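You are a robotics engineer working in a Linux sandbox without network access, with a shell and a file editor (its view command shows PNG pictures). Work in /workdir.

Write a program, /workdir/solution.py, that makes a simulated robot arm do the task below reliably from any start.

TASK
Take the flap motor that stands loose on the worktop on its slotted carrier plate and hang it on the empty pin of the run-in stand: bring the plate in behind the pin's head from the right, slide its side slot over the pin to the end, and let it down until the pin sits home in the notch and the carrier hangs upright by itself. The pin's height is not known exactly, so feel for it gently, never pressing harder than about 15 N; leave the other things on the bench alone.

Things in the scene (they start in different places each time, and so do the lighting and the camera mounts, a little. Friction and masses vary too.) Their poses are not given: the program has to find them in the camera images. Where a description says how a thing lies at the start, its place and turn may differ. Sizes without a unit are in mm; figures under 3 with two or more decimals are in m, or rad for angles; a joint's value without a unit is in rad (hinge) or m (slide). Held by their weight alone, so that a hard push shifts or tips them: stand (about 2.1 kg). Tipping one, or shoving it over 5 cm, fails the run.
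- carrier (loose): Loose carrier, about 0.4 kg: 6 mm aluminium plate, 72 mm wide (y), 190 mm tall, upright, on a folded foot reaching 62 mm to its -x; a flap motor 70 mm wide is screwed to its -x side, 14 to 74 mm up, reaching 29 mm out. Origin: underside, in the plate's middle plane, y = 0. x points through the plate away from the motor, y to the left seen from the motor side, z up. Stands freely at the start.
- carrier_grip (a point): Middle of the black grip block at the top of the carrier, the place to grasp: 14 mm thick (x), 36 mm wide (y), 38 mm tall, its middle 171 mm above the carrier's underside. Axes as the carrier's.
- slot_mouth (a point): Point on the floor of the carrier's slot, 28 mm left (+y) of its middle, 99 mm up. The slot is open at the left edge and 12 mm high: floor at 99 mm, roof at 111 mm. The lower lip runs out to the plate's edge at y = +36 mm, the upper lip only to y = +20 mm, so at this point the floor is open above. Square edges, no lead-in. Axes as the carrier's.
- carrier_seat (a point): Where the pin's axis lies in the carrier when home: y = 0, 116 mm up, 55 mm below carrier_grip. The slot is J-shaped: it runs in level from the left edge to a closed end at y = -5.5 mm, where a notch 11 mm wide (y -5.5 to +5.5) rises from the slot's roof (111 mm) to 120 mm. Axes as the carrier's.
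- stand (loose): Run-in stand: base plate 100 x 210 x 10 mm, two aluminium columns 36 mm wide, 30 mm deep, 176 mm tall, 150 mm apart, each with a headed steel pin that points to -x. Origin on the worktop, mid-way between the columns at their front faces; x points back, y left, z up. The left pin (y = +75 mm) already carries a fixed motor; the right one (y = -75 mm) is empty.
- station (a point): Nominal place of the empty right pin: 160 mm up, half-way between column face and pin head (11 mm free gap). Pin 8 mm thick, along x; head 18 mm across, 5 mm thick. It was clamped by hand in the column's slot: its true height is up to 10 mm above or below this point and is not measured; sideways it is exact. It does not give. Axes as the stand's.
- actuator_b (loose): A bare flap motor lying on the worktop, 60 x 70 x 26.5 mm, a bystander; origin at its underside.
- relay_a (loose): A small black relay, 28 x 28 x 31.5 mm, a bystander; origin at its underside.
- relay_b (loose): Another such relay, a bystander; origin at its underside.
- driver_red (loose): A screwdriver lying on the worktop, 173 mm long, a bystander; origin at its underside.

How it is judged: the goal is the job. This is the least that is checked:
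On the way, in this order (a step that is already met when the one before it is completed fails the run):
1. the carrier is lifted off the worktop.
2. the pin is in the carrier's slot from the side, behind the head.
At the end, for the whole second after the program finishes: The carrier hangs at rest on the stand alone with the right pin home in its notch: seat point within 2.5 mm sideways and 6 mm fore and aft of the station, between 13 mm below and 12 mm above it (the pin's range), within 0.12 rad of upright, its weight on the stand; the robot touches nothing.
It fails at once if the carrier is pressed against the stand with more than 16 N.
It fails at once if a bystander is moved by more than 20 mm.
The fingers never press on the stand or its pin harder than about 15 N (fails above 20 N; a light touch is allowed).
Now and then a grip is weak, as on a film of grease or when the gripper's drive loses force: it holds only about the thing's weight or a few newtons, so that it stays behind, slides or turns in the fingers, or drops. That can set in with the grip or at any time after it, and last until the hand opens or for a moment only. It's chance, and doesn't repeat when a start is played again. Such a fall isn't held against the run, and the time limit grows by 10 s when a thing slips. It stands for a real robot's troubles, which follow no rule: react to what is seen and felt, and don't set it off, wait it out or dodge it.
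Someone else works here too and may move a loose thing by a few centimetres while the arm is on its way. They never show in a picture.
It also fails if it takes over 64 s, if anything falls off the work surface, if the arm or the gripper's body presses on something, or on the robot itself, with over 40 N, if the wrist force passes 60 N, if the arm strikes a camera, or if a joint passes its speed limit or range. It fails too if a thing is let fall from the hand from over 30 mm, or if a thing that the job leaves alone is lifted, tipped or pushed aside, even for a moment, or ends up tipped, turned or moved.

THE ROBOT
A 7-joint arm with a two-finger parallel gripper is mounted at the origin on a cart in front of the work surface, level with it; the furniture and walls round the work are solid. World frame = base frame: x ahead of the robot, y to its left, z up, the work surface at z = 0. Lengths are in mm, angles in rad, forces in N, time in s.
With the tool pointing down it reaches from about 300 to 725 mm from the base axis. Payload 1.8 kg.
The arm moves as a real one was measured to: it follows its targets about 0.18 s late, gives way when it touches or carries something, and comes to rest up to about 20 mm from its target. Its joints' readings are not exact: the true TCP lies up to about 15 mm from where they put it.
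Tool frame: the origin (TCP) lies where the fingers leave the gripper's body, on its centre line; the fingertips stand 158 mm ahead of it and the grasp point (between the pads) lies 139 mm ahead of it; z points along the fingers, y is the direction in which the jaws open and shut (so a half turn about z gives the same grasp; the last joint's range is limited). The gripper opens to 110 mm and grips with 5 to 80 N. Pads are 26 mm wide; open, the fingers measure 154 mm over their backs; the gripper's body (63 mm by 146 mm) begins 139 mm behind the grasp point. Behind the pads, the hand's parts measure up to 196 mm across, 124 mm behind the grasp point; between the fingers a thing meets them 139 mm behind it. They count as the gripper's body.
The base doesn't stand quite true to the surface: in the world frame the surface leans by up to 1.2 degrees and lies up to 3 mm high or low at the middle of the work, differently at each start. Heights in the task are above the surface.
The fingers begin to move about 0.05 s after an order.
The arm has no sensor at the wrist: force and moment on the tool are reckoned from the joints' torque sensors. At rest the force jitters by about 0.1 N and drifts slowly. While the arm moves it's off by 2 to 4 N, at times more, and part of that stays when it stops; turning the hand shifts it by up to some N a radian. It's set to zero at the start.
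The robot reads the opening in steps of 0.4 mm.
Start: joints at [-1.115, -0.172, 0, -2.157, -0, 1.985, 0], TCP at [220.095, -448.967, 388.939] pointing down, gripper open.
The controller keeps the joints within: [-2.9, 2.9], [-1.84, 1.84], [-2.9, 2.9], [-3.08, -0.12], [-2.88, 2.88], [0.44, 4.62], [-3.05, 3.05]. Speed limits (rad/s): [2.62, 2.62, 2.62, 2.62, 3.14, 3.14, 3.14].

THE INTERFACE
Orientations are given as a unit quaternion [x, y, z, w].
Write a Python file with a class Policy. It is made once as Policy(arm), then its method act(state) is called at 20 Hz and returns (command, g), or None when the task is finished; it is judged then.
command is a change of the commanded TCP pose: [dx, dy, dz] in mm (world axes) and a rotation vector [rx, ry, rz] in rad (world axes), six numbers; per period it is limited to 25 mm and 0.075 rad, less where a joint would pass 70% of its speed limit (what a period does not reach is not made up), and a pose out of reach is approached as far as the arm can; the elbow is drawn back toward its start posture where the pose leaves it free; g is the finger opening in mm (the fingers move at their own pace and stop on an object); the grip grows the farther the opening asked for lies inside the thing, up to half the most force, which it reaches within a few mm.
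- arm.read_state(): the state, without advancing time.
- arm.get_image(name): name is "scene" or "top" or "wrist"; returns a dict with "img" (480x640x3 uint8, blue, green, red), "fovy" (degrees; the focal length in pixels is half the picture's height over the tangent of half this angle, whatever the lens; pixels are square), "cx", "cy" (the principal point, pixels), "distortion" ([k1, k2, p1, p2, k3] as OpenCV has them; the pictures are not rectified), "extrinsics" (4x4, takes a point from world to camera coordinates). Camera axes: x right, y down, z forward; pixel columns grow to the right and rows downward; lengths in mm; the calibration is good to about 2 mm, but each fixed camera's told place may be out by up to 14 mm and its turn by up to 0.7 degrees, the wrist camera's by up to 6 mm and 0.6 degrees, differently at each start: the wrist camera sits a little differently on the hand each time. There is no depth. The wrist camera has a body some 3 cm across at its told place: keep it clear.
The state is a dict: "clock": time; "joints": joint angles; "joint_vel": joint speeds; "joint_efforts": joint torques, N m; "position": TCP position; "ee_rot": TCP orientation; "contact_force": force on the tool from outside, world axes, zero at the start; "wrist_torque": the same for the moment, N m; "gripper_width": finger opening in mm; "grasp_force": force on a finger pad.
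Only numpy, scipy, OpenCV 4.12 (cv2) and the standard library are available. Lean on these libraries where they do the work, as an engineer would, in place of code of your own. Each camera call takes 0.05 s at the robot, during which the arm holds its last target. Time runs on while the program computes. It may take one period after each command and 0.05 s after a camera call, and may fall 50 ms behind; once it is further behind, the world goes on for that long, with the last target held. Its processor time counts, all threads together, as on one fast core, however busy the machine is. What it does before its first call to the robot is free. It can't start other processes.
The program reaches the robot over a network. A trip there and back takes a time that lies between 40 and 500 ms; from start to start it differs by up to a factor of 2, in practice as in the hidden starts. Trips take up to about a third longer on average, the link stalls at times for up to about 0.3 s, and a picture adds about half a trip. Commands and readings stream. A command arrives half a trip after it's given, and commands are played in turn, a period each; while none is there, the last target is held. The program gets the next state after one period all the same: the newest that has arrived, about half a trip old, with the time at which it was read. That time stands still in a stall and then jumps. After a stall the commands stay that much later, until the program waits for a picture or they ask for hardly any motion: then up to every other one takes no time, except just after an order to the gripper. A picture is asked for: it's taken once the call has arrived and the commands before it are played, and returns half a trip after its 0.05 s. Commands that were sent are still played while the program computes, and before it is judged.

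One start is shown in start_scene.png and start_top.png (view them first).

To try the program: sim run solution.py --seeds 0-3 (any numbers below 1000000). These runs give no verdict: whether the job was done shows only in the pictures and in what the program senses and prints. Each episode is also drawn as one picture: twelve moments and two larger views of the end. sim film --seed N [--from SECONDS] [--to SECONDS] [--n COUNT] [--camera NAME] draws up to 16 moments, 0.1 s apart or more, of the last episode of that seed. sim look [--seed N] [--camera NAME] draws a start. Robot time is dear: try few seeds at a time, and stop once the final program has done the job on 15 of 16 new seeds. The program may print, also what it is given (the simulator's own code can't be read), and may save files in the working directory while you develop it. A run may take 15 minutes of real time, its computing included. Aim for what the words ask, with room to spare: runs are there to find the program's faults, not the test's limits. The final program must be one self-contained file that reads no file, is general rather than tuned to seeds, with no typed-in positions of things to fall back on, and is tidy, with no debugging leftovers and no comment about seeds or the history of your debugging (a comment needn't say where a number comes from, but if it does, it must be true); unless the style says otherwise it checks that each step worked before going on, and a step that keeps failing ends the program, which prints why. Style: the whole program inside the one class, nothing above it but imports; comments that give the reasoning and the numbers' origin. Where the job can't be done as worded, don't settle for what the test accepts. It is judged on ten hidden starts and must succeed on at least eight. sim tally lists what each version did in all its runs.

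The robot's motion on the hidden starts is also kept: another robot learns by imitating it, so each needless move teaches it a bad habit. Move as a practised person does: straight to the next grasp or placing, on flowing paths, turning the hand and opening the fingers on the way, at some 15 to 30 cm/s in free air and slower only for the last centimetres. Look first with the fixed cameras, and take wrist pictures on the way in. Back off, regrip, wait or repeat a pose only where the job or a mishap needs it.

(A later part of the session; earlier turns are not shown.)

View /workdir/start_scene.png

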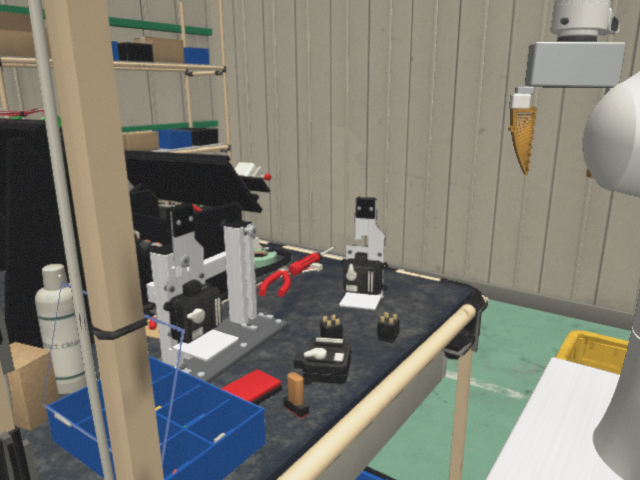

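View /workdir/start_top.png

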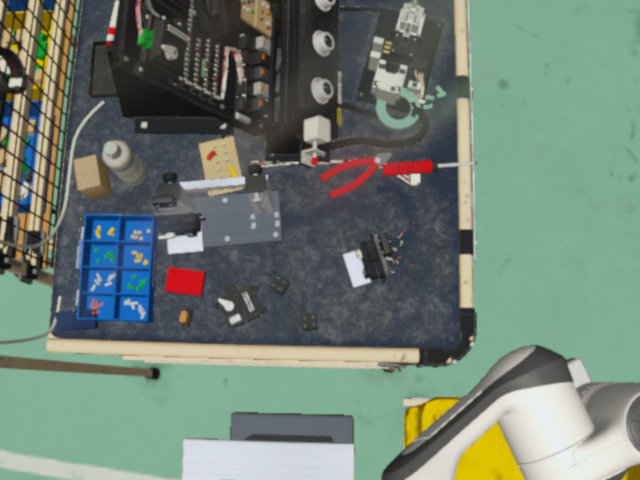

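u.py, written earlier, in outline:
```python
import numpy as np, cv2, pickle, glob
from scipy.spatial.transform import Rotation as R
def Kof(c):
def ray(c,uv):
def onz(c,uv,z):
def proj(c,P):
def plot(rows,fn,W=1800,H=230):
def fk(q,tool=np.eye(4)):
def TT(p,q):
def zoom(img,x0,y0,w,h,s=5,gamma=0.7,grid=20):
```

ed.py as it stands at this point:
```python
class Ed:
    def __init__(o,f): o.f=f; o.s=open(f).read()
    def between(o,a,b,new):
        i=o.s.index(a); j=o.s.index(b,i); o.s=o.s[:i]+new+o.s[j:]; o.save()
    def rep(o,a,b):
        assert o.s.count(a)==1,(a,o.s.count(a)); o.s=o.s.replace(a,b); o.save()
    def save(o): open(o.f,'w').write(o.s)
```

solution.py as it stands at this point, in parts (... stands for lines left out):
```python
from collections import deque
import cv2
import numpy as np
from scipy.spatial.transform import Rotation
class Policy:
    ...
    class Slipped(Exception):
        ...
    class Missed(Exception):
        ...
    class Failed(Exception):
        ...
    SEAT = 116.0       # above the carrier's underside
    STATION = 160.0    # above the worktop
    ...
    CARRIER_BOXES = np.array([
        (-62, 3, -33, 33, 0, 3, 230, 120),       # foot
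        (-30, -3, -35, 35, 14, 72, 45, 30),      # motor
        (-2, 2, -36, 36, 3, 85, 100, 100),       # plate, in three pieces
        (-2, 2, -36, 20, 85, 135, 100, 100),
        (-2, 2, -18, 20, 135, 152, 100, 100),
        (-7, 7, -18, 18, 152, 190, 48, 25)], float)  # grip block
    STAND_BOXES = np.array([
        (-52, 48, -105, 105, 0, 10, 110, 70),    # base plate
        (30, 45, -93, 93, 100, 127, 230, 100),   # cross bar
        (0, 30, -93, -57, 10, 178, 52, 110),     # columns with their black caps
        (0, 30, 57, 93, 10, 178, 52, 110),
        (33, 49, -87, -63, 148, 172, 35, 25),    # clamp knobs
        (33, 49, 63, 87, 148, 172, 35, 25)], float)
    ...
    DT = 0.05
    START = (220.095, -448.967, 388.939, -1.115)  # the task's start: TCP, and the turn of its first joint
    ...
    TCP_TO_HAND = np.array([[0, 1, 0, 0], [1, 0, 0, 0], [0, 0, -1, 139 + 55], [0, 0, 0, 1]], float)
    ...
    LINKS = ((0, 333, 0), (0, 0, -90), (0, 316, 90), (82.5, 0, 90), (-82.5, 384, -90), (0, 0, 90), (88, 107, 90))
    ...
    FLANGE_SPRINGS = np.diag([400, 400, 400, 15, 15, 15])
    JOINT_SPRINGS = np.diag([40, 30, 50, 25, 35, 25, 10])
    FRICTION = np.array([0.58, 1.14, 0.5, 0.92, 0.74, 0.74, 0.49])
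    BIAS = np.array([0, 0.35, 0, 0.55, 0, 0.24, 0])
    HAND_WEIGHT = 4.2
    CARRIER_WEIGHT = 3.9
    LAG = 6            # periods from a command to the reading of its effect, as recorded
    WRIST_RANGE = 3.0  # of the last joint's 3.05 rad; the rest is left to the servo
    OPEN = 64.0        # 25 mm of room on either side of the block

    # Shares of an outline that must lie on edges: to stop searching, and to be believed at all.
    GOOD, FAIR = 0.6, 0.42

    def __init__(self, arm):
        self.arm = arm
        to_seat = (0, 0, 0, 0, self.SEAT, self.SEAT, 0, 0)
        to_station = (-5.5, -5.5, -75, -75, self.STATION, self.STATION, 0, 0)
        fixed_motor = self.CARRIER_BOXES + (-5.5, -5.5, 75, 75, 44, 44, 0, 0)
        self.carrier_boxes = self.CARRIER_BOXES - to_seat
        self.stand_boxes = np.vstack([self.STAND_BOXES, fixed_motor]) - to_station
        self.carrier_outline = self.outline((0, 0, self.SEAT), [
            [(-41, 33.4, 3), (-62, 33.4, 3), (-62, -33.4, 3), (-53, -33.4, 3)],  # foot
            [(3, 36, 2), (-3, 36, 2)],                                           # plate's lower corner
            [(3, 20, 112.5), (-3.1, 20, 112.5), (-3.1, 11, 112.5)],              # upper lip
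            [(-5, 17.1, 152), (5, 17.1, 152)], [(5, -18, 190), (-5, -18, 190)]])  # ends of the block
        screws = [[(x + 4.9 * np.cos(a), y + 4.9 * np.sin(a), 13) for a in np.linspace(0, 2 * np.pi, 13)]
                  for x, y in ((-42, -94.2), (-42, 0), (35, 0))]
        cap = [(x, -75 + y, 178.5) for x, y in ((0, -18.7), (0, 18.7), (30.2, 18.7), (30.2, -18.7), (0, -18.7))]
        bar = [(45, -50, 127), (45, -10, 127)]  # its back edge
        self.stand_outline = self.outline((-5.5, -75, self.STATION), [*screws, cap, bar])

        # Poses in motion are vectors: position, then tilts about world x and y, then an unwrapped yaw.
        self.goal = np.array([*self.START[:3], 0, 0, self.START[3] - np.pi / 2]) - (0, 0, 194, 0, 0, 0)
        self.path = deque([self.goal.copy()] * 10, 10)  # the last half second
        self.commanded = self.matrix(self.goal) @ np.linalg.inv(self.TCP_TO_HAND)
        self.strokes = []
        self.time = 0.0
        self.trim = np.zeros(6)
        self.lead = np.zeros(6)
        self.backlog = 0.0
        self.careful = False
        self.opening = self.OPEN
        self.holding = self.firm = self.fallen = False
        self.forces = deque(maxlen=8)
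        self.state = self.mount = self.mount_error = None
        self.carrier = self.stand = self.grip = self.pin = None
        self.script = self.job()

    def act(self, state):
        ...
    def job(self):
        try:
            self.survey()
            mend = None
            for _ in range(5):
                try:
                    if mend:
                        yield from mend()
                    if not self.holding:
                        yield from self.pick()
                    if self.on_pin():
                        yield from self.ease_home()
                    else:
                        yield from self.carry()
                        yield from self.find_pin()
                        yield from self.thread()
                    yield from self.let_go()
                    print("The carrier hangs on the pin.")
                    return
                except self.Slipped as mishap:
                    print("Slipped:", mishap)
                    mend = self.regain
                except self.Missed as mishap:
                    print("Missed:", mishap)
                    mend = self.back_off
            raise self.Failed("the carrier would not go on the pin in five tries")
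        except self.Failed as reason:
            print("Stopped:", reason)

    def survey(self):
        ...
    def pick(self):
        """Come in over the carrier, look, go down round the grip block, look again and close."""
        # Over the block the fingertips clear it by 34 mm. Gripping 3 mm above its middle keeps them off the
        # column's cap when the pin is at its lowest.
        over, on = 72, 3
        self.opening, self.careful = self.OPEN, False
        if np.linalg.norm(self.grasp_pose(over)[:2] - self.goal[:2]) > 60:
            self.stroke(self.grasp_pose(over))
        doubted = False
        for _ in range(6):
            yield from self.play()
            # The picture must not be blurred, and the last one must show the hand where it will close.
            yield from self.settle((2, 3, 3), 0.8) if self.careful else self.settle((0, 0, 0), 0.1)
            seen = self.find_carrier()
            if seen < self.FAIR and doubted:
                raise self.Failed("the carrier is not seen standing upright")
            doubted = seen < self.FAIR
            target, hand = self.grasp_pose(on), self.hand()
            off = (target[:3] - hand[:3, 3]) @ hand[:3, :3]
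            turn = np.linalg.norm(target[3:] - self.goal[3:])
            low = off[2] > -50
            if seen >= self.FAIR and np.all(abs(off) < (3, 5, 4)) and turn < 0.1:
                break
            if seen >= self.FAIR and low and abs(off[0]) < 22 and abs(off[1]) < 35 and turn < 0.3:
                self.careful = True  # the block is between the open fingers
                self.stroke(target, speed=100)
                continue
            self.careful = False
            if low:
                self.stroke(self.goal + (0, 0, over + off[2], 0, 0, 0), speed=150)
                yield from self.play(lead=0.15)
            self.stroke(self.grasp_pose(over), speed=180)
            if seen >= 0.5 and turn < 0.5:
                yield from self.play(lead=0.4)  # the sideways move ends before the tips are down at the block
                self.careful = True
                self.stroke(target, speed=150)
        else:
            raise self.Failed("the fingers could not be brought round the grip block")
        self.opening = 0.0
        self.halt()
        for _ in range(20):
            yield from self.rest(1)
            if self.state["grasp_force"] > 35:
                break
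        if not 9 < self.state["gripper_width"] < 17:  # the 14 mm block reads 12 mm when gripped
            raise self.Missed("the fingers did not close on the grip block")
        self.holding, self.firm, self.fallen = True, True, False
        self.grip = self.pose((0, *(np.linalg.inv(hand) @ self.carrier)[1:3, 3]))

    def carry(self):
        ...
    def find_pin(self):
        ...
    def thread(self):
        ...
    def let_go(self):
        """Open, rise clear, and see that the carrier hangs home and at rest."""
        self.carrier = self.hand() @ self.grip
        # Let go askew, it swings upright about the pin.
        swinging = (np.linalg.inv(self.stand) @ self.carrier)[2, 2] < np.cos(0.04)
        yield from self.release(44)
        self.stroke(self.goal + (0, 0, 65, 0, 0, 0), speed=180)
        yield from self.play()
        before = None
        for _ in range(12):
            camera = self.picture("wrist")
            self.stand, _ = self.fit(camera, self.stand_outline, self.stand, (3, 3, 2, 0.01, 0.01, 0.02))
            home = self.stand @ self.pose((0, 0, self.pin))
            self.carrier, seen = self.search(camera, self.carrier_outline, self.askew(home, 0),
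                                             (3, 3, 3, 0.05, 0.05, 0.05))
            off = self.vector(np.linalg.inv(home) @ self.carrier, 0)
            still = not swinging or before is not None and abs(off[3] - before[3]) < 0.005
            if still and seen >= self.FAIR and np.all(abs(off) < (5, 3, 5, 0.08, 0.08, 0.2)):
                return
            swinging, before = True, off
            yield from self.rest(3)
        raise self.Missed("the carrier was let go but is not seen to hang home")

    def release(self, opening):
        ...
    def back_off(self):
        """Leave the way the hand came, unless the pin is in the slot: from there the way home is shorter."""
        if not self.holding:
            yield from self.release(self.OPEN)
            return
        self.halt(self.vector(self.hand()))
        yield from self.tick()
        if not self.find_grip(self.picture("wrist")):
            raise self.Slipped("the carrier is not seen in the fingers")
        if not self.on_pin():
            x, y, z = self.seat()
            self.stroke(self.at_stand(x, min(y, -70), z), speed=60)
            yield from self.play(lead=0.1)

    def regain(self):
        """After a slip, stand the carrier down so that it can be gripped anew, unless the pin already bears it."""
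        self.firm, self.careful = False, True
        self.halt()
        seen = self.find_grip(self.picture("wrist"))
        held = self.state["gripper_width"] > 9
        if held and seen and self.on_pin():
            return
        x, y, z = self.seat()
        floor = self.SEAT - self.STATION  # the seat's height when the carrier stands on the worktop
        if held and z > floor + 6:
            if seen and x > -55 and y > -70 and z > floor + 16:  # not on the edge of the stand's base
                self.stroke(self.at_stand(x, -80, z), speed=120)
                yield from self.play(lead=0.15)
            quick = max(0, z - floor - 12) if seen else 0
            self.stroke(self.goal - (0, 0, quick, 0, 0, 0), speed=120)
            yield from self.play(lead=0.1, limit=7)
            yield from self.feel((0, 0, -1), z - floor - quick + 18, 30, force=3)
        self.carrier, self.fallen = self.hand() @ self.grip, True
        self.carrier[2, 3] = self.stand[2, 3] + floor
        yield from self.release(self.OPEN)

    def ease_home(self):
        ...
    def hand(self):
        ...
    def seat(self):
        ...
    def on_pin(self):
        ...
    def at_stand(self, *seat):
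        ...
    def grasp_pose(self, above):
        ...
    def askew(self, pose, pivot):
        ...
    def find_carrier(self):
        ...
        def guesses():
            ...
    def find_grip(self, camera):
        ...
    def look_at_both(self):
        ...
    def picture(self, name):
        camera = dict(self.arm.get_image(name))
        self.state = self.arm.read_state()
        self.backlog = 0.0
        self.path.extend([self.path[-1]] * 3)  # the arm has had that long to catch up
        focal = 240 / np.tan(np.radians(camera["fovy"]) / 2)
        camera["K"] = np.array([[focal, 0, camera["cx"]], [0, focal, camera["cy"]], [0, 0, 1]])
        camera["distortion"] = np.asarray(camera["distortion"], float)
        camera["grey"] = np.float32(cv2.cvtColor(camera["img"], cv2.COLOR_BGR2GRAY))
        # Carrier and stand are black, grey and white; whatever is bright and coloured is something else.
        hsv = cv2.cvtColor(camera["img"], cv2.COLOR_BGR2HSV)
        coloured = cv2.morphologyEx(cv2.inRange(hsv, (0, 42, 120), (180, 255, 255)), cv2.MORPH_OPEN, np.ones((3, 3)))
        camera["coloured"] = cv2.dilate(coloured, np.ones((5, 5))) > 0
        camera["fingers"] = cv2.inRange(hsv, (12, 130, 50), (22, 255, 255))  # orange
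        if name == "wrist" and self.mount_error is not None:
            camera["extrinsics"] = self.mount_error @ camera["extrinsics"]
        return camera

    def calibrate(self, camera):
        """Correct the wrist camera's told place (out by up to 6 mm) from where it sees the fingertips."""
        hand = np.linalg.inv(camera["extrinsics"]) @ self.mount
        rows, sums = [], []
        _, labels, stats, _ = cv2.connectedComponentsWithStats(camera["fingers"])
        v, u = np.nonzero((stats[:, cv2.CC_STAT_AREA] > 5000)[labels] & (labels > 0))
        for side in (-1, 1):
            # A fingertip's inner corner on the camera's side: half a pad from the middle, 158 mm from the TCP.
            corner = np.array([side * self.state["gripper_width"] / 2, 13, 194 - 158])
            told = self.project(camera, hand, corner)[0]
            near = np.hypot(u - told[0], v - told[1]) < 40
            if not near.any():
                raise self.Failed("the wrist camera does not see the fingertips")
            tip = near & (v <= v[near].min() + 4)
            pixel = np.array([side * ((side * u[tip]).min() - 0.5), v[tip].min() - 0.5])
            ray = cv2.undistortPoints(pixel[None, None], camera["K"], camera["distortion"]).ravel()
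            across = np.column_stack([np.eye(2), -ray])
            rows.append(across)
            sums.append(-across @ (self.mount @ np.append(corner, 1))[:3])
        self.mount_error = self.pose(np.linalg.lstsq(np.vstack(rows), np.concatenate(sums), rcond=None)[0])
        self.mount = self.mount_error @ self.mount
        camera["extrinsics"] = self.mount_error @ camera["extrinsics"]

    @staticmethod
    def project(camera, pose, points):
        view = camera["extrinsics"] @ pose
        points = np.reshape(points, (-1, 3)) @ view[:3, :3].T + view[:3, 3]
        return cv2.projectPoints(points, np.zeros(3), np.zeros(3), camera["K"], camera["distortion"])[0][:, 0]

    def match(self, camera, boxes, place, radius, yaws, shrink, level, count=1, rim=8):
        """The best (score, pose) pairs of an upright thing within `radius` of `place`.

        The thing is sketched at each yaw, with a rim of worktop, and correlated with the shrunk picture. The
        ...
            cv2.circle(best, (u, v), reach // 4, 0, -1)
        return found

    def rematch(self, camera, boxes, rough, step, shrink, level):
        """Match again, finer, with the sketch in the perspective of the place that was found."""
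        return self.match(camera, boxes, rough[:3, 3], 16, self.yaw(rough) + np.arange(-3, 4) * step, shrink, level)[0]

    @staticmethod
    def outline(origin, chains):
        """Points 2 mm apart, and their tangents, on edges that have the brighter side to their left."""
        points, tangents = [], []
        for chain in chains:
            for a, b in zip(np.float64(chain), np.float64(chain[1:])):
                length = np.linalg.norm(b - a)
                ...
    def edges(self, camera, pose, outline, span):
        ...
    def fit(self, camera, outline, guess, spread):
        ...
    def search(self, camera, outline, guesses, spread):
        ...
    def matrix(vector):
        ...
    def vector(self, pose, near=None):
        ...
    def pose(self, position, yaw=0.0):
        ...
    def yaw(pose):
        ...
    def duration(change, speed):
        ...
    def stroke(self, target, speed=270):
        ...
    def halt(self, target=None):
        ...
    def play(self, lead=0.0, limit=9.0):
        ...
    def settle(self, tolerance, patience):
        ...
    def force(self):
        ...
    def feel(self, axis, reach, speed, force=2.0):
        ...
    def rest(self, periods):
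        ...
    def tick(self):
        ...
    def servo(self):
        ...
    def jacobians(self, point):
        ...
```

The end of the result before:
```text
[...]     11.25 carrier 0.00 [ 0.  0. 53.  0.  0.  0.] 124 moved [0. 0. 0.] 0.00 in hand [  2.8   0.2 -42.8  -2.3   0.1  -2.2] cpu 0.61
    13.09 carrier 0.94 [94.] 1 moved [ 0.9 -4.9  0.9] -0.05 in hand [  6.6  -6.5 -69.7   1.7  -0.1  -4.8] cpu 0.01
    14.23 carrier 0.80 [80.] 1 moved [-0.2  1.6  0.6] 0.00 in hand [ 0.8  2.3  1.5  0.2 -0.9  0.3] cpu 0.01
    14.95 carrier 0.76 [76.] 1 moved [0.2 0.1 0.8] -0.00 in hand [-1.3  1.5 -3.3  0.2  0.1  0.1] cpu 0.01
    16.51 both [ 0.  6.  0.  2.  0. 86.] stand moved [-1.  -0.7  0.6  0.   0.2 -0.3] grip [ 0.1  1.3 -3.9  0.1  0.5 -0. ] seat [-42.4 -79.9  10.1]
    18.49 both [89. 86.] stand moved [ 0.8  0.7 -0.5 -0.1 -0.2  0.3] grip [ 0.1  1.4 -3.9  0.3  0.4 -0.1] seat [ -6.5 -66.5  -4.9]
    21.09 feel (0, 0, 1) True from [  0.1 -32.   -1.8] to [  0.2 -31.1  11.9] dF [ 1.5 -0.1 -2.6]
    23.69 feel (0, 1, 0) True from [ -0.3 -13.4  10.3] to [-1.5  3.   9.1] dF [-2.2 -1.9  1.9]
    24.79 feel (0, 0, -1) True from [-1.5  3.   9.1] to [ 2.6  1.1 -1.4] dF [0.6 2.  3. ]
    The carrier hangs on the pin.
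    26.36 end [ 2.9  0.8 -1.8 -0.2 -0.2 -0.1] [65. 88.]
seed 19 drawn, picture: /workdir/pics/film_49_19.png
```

```bash
cd /workdir; cat > dbg3.py <<'E'
exec(open('stress.py').read().split('def one')[0])
L,P,F=pickle.load(open('d/r175154.pkl','rb')); o=[zoom(P[i][1]['img'],150,80,300,300,2,grid=0) for i in (8,9,10,11,12)]
L,P,F=pickle.load(open('d/r179385.pkl','rb')); o+=[zoom(P[8][1]['img'],150,80,300,300,2,grid=0)]
cv2.imwrite('a.png',np.vstack([np.hstack(o[:3]),np.hstack(o[3:])]))
for f in sorted(glob.glob('d/r*.pkl')):
    L,P,F=pickle.load(open(f,'rb')); r=[]
    for i in (2,3):
        p.mount_error=None; p.arm.c=P[2][1]; c=p.picture('x'); p.state=P[2][2]; p.mount=c['extrinsics']@p.hand()
        p.arm.c=P[i][1]; c=p.picture('x'); p.state=P[i][2]; p.calibrate(c); r.append(p.mount_error[:3,3])
    print(f,r[0],r[1],r[0]-r[1])
E
python3 dbg3.py
```

View /workdir/a.png

```text
d/r172033.pkl [-13.61   0.96  38.96] [-0.77  3.06 -0.63] [-12.84  -2.09  39.59]
d/r173244.pkl [-15.07   1.01  24.43] [-4.88  2.64 -5.18] [-10.2   -1.63  29.61]
d/r173647.pkl [-9.97 -0.98 43.46] [3.08 5.92 4.11] [-13.05  -6.9   39.35]
d/r175154.pkl [-12.46   1.51  40.17] [ 1.63  6.13 -3.67] [-14.09  -4.63  43.84]
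d/r175753.pkl [-12.34   0.57  34.44] [ 0.    6.   -2.16] [-12.34  -5.43  36.6 ]
d/r175852.pkl [-13.44  -2.39  37.51] [ 0.24 -0.56 -5.17] [-13.68  -1.83  42.68]
d/r175973.pkl [-12.63   0.26  41.57] [ 2.36  3.28 -5.17] [-14.98  -3.02  46.74]
d/r176463.pkl [-12.78  -1.13  25.38] [-3.37  4.36 -0.65] [-9.4  -5.49 26.03]
d/r176502.pkl [-7.16 -5.03 22.55] [ 1.73  4.5  -2.16] [-8.89 -9.53 24.71]
d/r177005.pkl [-11.28  -2.8   43.55] [ 2.97  1.68 -8.09] [-14.26  -4.48  51.64]
d/r177025.pkl [-12.87  -2.43  34.74] [-0.19  0.94 -5.17] [-12.68  -3.37  39.9 ]
d/r177332.pkl [-12.96  -0.29  39.99] [ 0.76  2.28 -3.67] [-13.72  -2.57  43.66]
d/r179385.pkl [-13.53  -0.94  33.94] [-2.5   2.62 -0.65] [-11.03  -3.56  34.59]
d/r180064.pkl [-12.26   1.86  42.96] [ 1.84  5.66 -0.63] [-14.1   -3.8   43.59]
d/r180507.pkl [-12.41  -3.78  49.32] [ 2.4  -3.01  0.93] [-14.81  -0.77  48.39]
d/r180734.pkl [-12.14  -2.79  44.15] [ 0.74 -0.33  2.5 ] [-12.88  -2.46  41.65]
d/r180940.pkl [-11.02  -2.24  46.1 ] [ 4.19  2.06 -3.67] [-15.22  -4.3   49.77]
d/r181453.pkl [-12.5    1.74  47.68] [2.07 5.83 2.51] [-14.58  -4.09  45.17]
d/r182856.pkl [-13.09  -0.38  36.68] [-0.76  3.48 -0.63] [-12.33  -3.86  37.31]
d/r185390.pkl [-7.99 -5.33 12.11] [-3.58  4.37  4.09] [-4.41 -9.7   8.02]
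```

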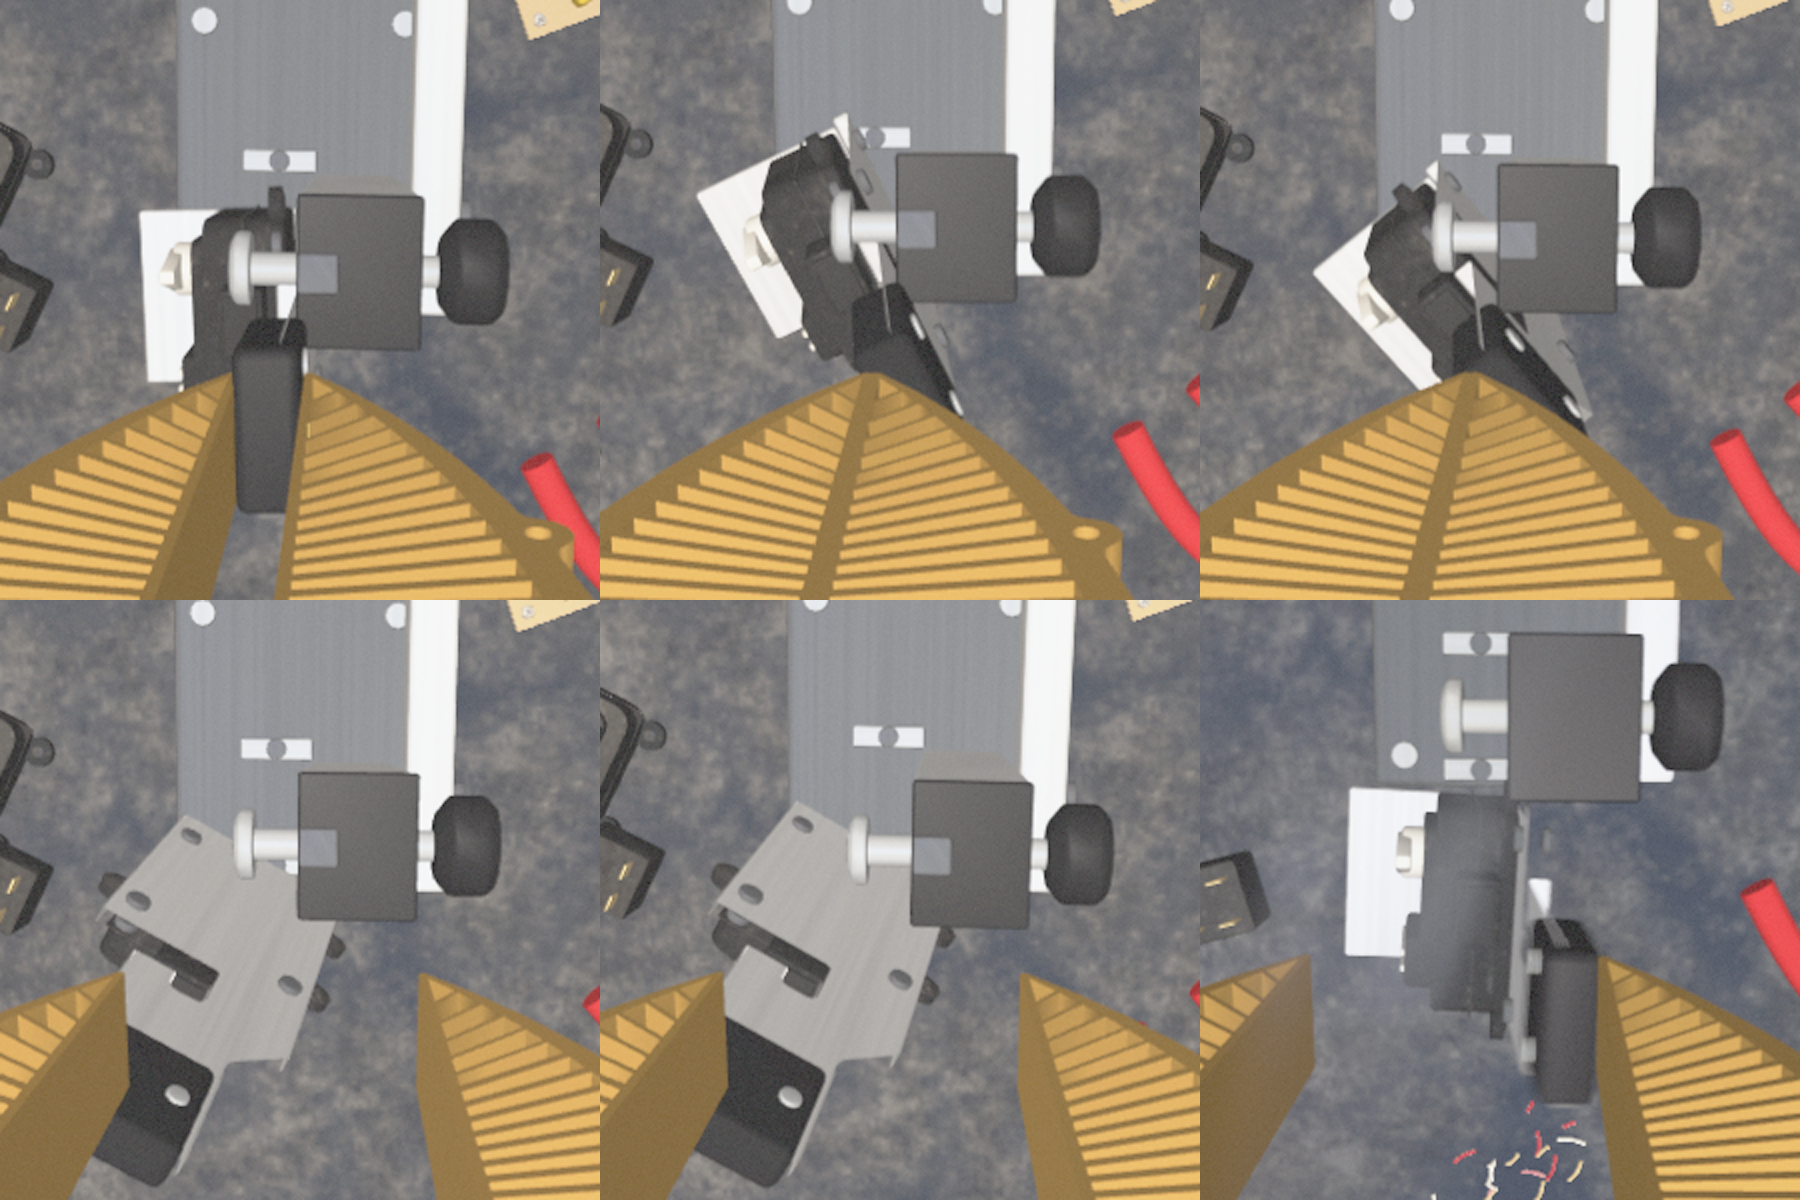

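```bash
cd /workdir; cat > dbg4.py <<'E'
from u import *
np.set_printoptions(suppress=True,precision=1,linewidth=200)
o=[]
for f in sorted(glob.glob('d/r*.pkl')):
    L,P,F=pickle.load(open(f,'rb')); im=P[2][1]['img']; h=cv2.cvtColor(np.float32(cv2.blur(im,(3,3)))/255,cv2.COLOR_BGR2HSV)
    pc=lambda a:np.percentile(a,[1,50,99])
    print(f,'finger',pc(h[330:390,460:520,0]),pc(h[330:390,460:520,1])*100,'left',pc(h[310:350,60:120,0]),'bin',pc(h[200:245,360:460,0]),pc(h[200:245,360:460,1])*100)
    o.append(np.vstack([im[210:330,350:470],cv2.applyColorMap(np.uint8(np.clip((h[210:330,350:470,0]-30)*10,0,255)),cv2.COLORMAP_JET)]))
cv2.imwrite('a.png',cv2.resize(np.vstack([np.hstack(o[:10]),np.hstack(o[10:20])]),None,fx=1.6,fy=1.6))
E
python3 dbg4.py
```

View /workdir/a.png

```text
d/r172033.pkl finger [34.3 36.  42.3] [60.9 64.8 66.7] left [34.7 36.2 37.5] bin [44.3 50.  51.4] [71.2 71.8 72.7]
d/r173244.pkl finger [33.1 35.8 40.9] [58.8 65.9 67.3] left [33.2 34.6 36. ] bin [45.1 48.6 50.4] [71.7 72.3 72.9]
d/r173647.pkl finger [33.9 34.6 36.2] [61.9 66.  67.8] left [33.1 34.8 38.4] bin [41.9 49.6 51. ] [70.9 71.5 74.3]
d/r175154.pkl finger [33.5 34.8 36.2] [61.3 65.5 68.5] left [33.4 34.7 35.6] bin [42.5 48.3 50.4] [71.5 72.2 73.7]
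d/r175753.pkl finger [34.4 35.8 37.8] [55.3 66.2 67.9] left [34.5 35.8 37.4] bin [41.6 49.9 51.3] [71.1 71.7 73. ]
d/r175852.pkl finger [33.5 34.6 37.3] [63.6 65.9 68.8] left [33.1 34.4 35.6] bin [41.5 51.6 52.7] [70.7 71.2 74.1]
d/r175973.pkl finger [34.3 35.2 38.3] [61.6 63.9 66.7] left [34.1 35.6 36.8] bin [43.2 50.6 52.1] [70.5 71.1 73.2]
d/r176463.pkl finger [33.  34.1 35.5] [61.3 67.4 68.6] left [32.9 33.9 35.2] bin [39.8 47.7 49.8] [71.3 72.1 73.7]
d/r176502.pkl finger [33.7 34.8 36.2] [53.3 63.9 68.3] left [34.  34.9 36. ] bin [41.2 45.3 47.2] [72.6 73.3 74.1]
d/r177005.pkl finger [34.2 35.2 40.9] [56.6 62.1 66.5] left [33.6 34.9 39.4] bin [40.2 50.6 52.4] [69.8 70.7 73.1]
d/r177025.pkl finger [34.7 36.2 38.3] [61.3 64.2 67.3] left [34.4 36.  37.1] bin [43.3 48.8 50.6] [71.8 72.4 74.2]
d/r177332.pkl finger [34.9 36.2 37.9] [59.8 62.7 66.7] left [35.1 36.2 37.3] bin [43.4 51.6 53.3] [69.1 70.4 73. ]
d/r179385.pkl finger [34.2 35.8 38.3] [60.7 65.8 67.1] left [34.3 35.6 36.6] bin [42.9 51.6 53. ] [70.1 70.8 73.9]
d/r180064.pkl finger [35.5 36.4 37.5] [61.  63.8 66.7] left [35.3 36.5 37.6] bin [43.9 46.6 48.4] [72.1 72.8 73.6]
d/r180507.pkl finger [33.5 35.1 46.1] [59.3 62.5 67.8] left [34.3 35.2 36.6] bin [42.3 51.9 53.3] [69.7 70.5 74.1]
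d/r180734.pkl finger [33.6 34.9 43.2] [57.9 63.4 67. ] left [33.6 34.6 38. ] bin [41.8 50.9 52.4] [70.2 70.9 73.3]
d/r180940.pkl finger [34.9 36.  37.6] [58.9 62.5 66.9] left [35.1 36.  37.3] bin [42.1 50.6 52. ] [70.4 71.1 73.2]
d/r181453.pkl finger [34.3 35.5 36.6] [61.3 65.1 67.8] left [34.3 35.8 37.6] bin [43.3 50.3 51.7] [70.8 71.5 72.8]
d/r182856.pkl finger [33.1 35.  39.7] [61.1 66.4 67.9] left [33.  34.4 35.5] bin [41.  52.6 54. ] [69.4 70.1 74.3]
d/r185390.pkl finger [34.1 34.9 36. ] [63.7 67.4 69. ] left [34.4 35.5 36.7] bin [42.1 45.8 47.7] [72.8 73.4 74.1]
```

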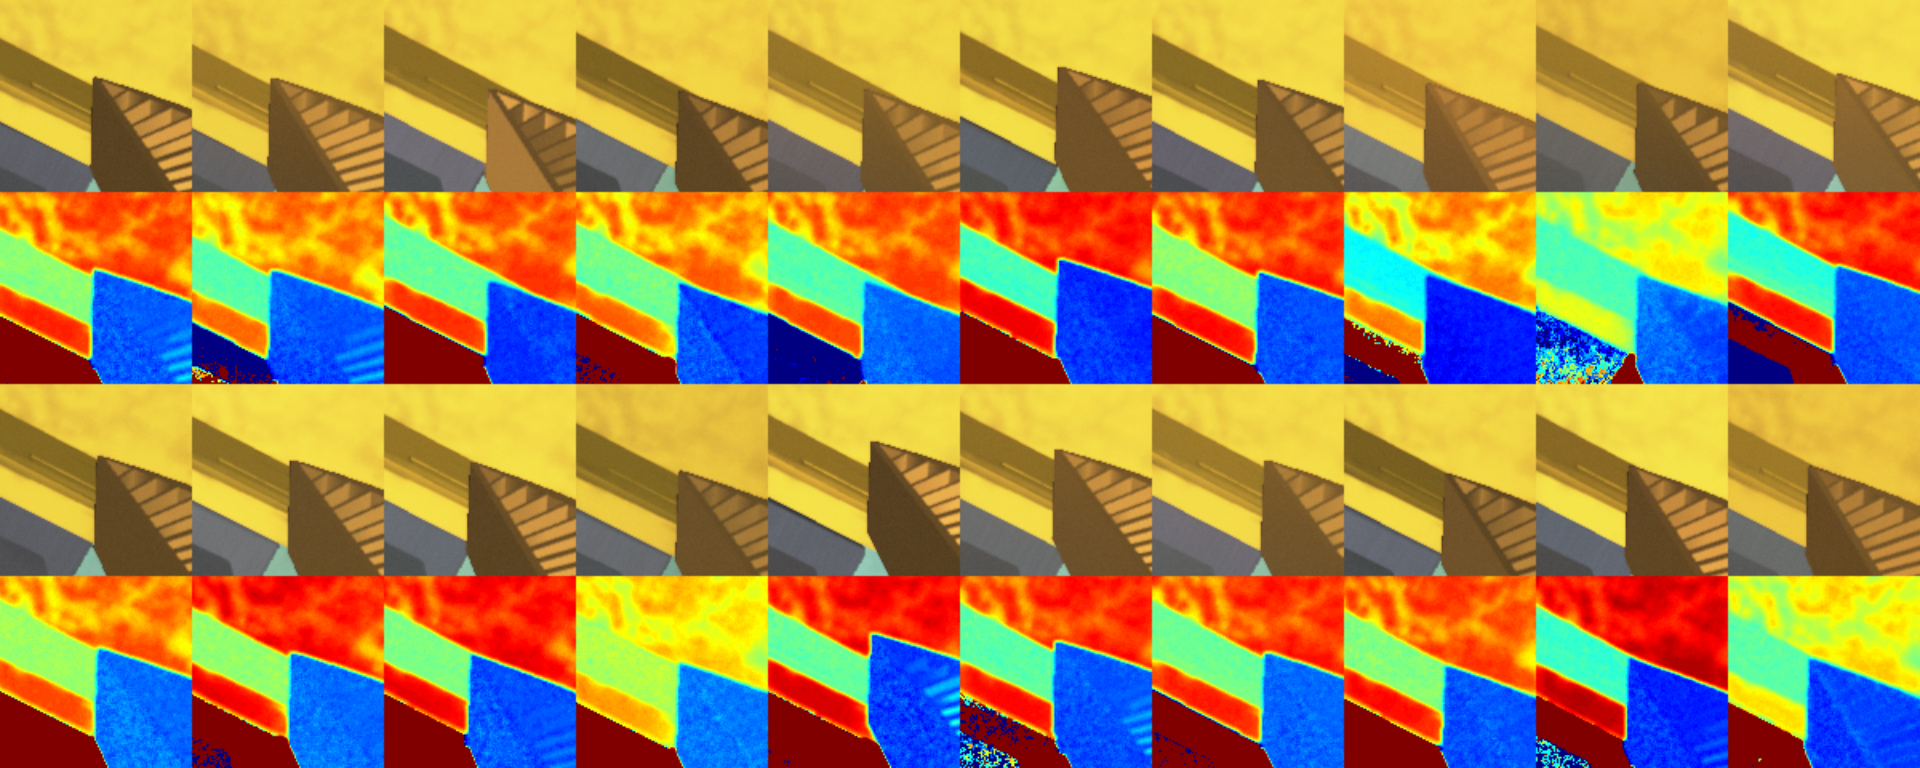

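```bash
cd /workdir; python3 - <<'E'
from ed import Ed
e=Ed('solution.py')
e.between("    def calibrate","    @staticmethod\n    def project",'''    def calibrate(self, camera):
        """Correct the wrist camera's told place (out by up to 6 mm) from where it sees the fingertips."""
        hand = np.linalg.inv(camera["extrinsics"]) @ self.mount
        hue = cv2.cvtColor(np.float32(cv2.blur(camera["img"], (3, 3))), cv2.COLOR_BGR2HSV)[..., 0]
        rows, sums = [], []
        for side in (-1, 1):
            # A fingertip's inner corner on the camera's side: half a pad from the middle, 158 mm from the TCP.
            corner = np.array([side * self.state["gripper_width"] / 2, 13, 194 - 158])
            told, body = self.project(camera, hand, [corner, corner + (side * 10, 0, 55)]).astype(int)
            # The yellow bin on the floor is only 5 degrees of hue from the finger, so its own hue is taken.
            own = np.median(hue[body[1] - 8:body[1] + 8, body[0] - 8:body[0] + 8])
            _, labels = cv2.connectedComponents(camera["fingers"] * (hue < own + 2.7), connectivity=4)
            v, u = np.nonzero(labels == np.median(labels[body[1] - 2:body[1] + 3, body[0] - 2:body[0] + 3]))
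            near = np.hypot(u - told[0], v - told[1]) < 40
            tip = near & (v <= v[near].min(initial=480) + 4)
            if not tip.any():
                raise self.Failed("the wrist camera does not see the fingertips")
            pixel = np.array([side * ((side * u[tip]).min() - 0.5), v[tip].min() - 0.5])
            ray = cv2.undistortPoints(pixel[None, None], camera["K"], camera["distortion"]).ravel()
            across = np.column_stack([np.eye(2), -ray])
            rows.append(across)
            sums.append(-across @ (self.mount @ np.append(corner, 1))[:3])
        shift = np.linalg.lstsq(np.vstack(rows), np.concatenate(sums), rcond=None)[0]
        self.mount_error = self.pose(shift * (np.linalg.norm(shift) < 14))  # any more is a misread tip
        self.mount = self.mount_error @ self.mount
        camera["extrinsics"] = self.mount_error @ camera["extrinsics"]

''')
e.rep("(12, 130, 50), (22, 255, 255))","(12, 115, 50), (22, 255, 255))")
e.rep("    OPEN = 64.0        # 25 mm of room on either side of the block","    WIDE = 104.0       # 45 mm on either side of the block, in case it is moved as the fingers come down\n    NARROW = 50.0      # for letting go, and for gripping again beside the stand")
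e.rep("        self.opening = self.OPEN\n","        self.opening = self.WIDE\n")
e.rep("self.opening, self.careful = self.OPEN, False","self.careful = False")
e.rep("abs(off[0]) < 22 and abs(off[1]) < 35","abs(off[0]) < self.opening / 2 - 8 and abs(off[1]) < 45")
e.rep("yield from self.release(44)","yield from self.release(self.NARROW)")
e.rep("        if not self.holding:\n            yield from self.release(self.OPEN)","        if not self.holding:\n            yield from self.release(max(self.opening, self.NARROW))")
e.rep("self.release(self.OPEN)","self.release(self.NARROW)")
e.rep("if seen and x > -55 and y > -70 and z > floor + 16:  # not on the edge of the stand's base","if seen and self.grip[2, 3] > -15 and x > -55 and y > -70:  # it still hangs: not onto the stand's base")
E
python3 dbg3.py
```

```text
d/r172033.pkl [-0.28  3.02 -1.58] [-0.77  3.06 -0.63] [ 0.49 -0.04 -0.95]
d/r173244.pkl [-4.86  2.93 -3.36] [-4.88  2.64 -5.18] [0.01 0.29 1.82]
d/r173647.pkl [ 5.44 -5.85  1.08] [3.39 5.61 2.52] [  2.05 -11.46  -1.44]
d/r175154.pkl [ 5.21 -5.63  1.52] [ 1.74  6.01 -2.16] [  3.47 -11.64   3.69]
d/r175753.pkl [ 0.16  5.61 -1.58] [-0.    5.79 -2.16] [ 0.16 -0.18  0.57]
d/r175852.pkl [ 0.43 -0.55 -5.1 ] [ 0.24 -0.98 -5.17] [0.19 0.43 0.07]
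d/r175973.pkl [ 2.55  3.5  -5.07] [ 2.47  3.35 -3.68] [ 0.08  0.15 -1.4 ]
d/r176463.pkl [-3.47  4.4   0.19] [-3.73  4.43  0.91] [ 0.26 -0.03 -0.72]
d/r176502.pkl [ 2.05  4.36 -0.7 ] [ 1.85  4.14 -0.62] [ 0.21  0.22 -0.07]
d/r177005.pkl [ 3.35  1.75 -0.69] [ 3.45  1.69 -2.17] [-0.1   0.06  1.47]
d/r177025.pkl [ 0.15  0.97 -4.23] [-0.09  0.99 -3.67] [ 0.24 -0.02 -0.55]
d/r177332.pkl [ 0.87  2.55 -2.47] [ 0.43  2.34 -2.15] [ 0.44  0.21 -0.31]
d/r179385.pkl [-2.15  2.65  0.16] [-2.41  2.46  0.91] [ 0.26  0.19 -0.76]
d/r180064.pkl [ 5.42 -6.06  1.48] [ 1.84  5.45 -0.62] [  3.58 -11.51   2.1 ]
d/r180507.pkl [ 2.65 -3.02  0.18] [ 2.4  -3.01  0.93] [ 0.25 -0.01 -0.75]
d/r180734.pkl [ 1.07 -0.07  3.87] [ 0.85 -0.29  4.1 ] [ 0.22  0.22 -0.23]
d/r180940.pkl [ 4.32  2.33 -2.47] [ 4.32  2.12 -2.16] [ 0.    0.21 -0.31]
d/r181453.pkl [ 4.93 -5.62  2.4 ] [2.07 5.61 2.52] [  2.86 -11.24  -0.12]
d/r182856.pkl [-0.55  3.48 -0.72] [-0.76  3.48 -0.63] [ 0.21 -0.   -0.09]
d/r185390.pkl [-3.36  4.36  3.85] [-3.58  4.37  4.09] [ 0.22 -0.01 -0.24]
```

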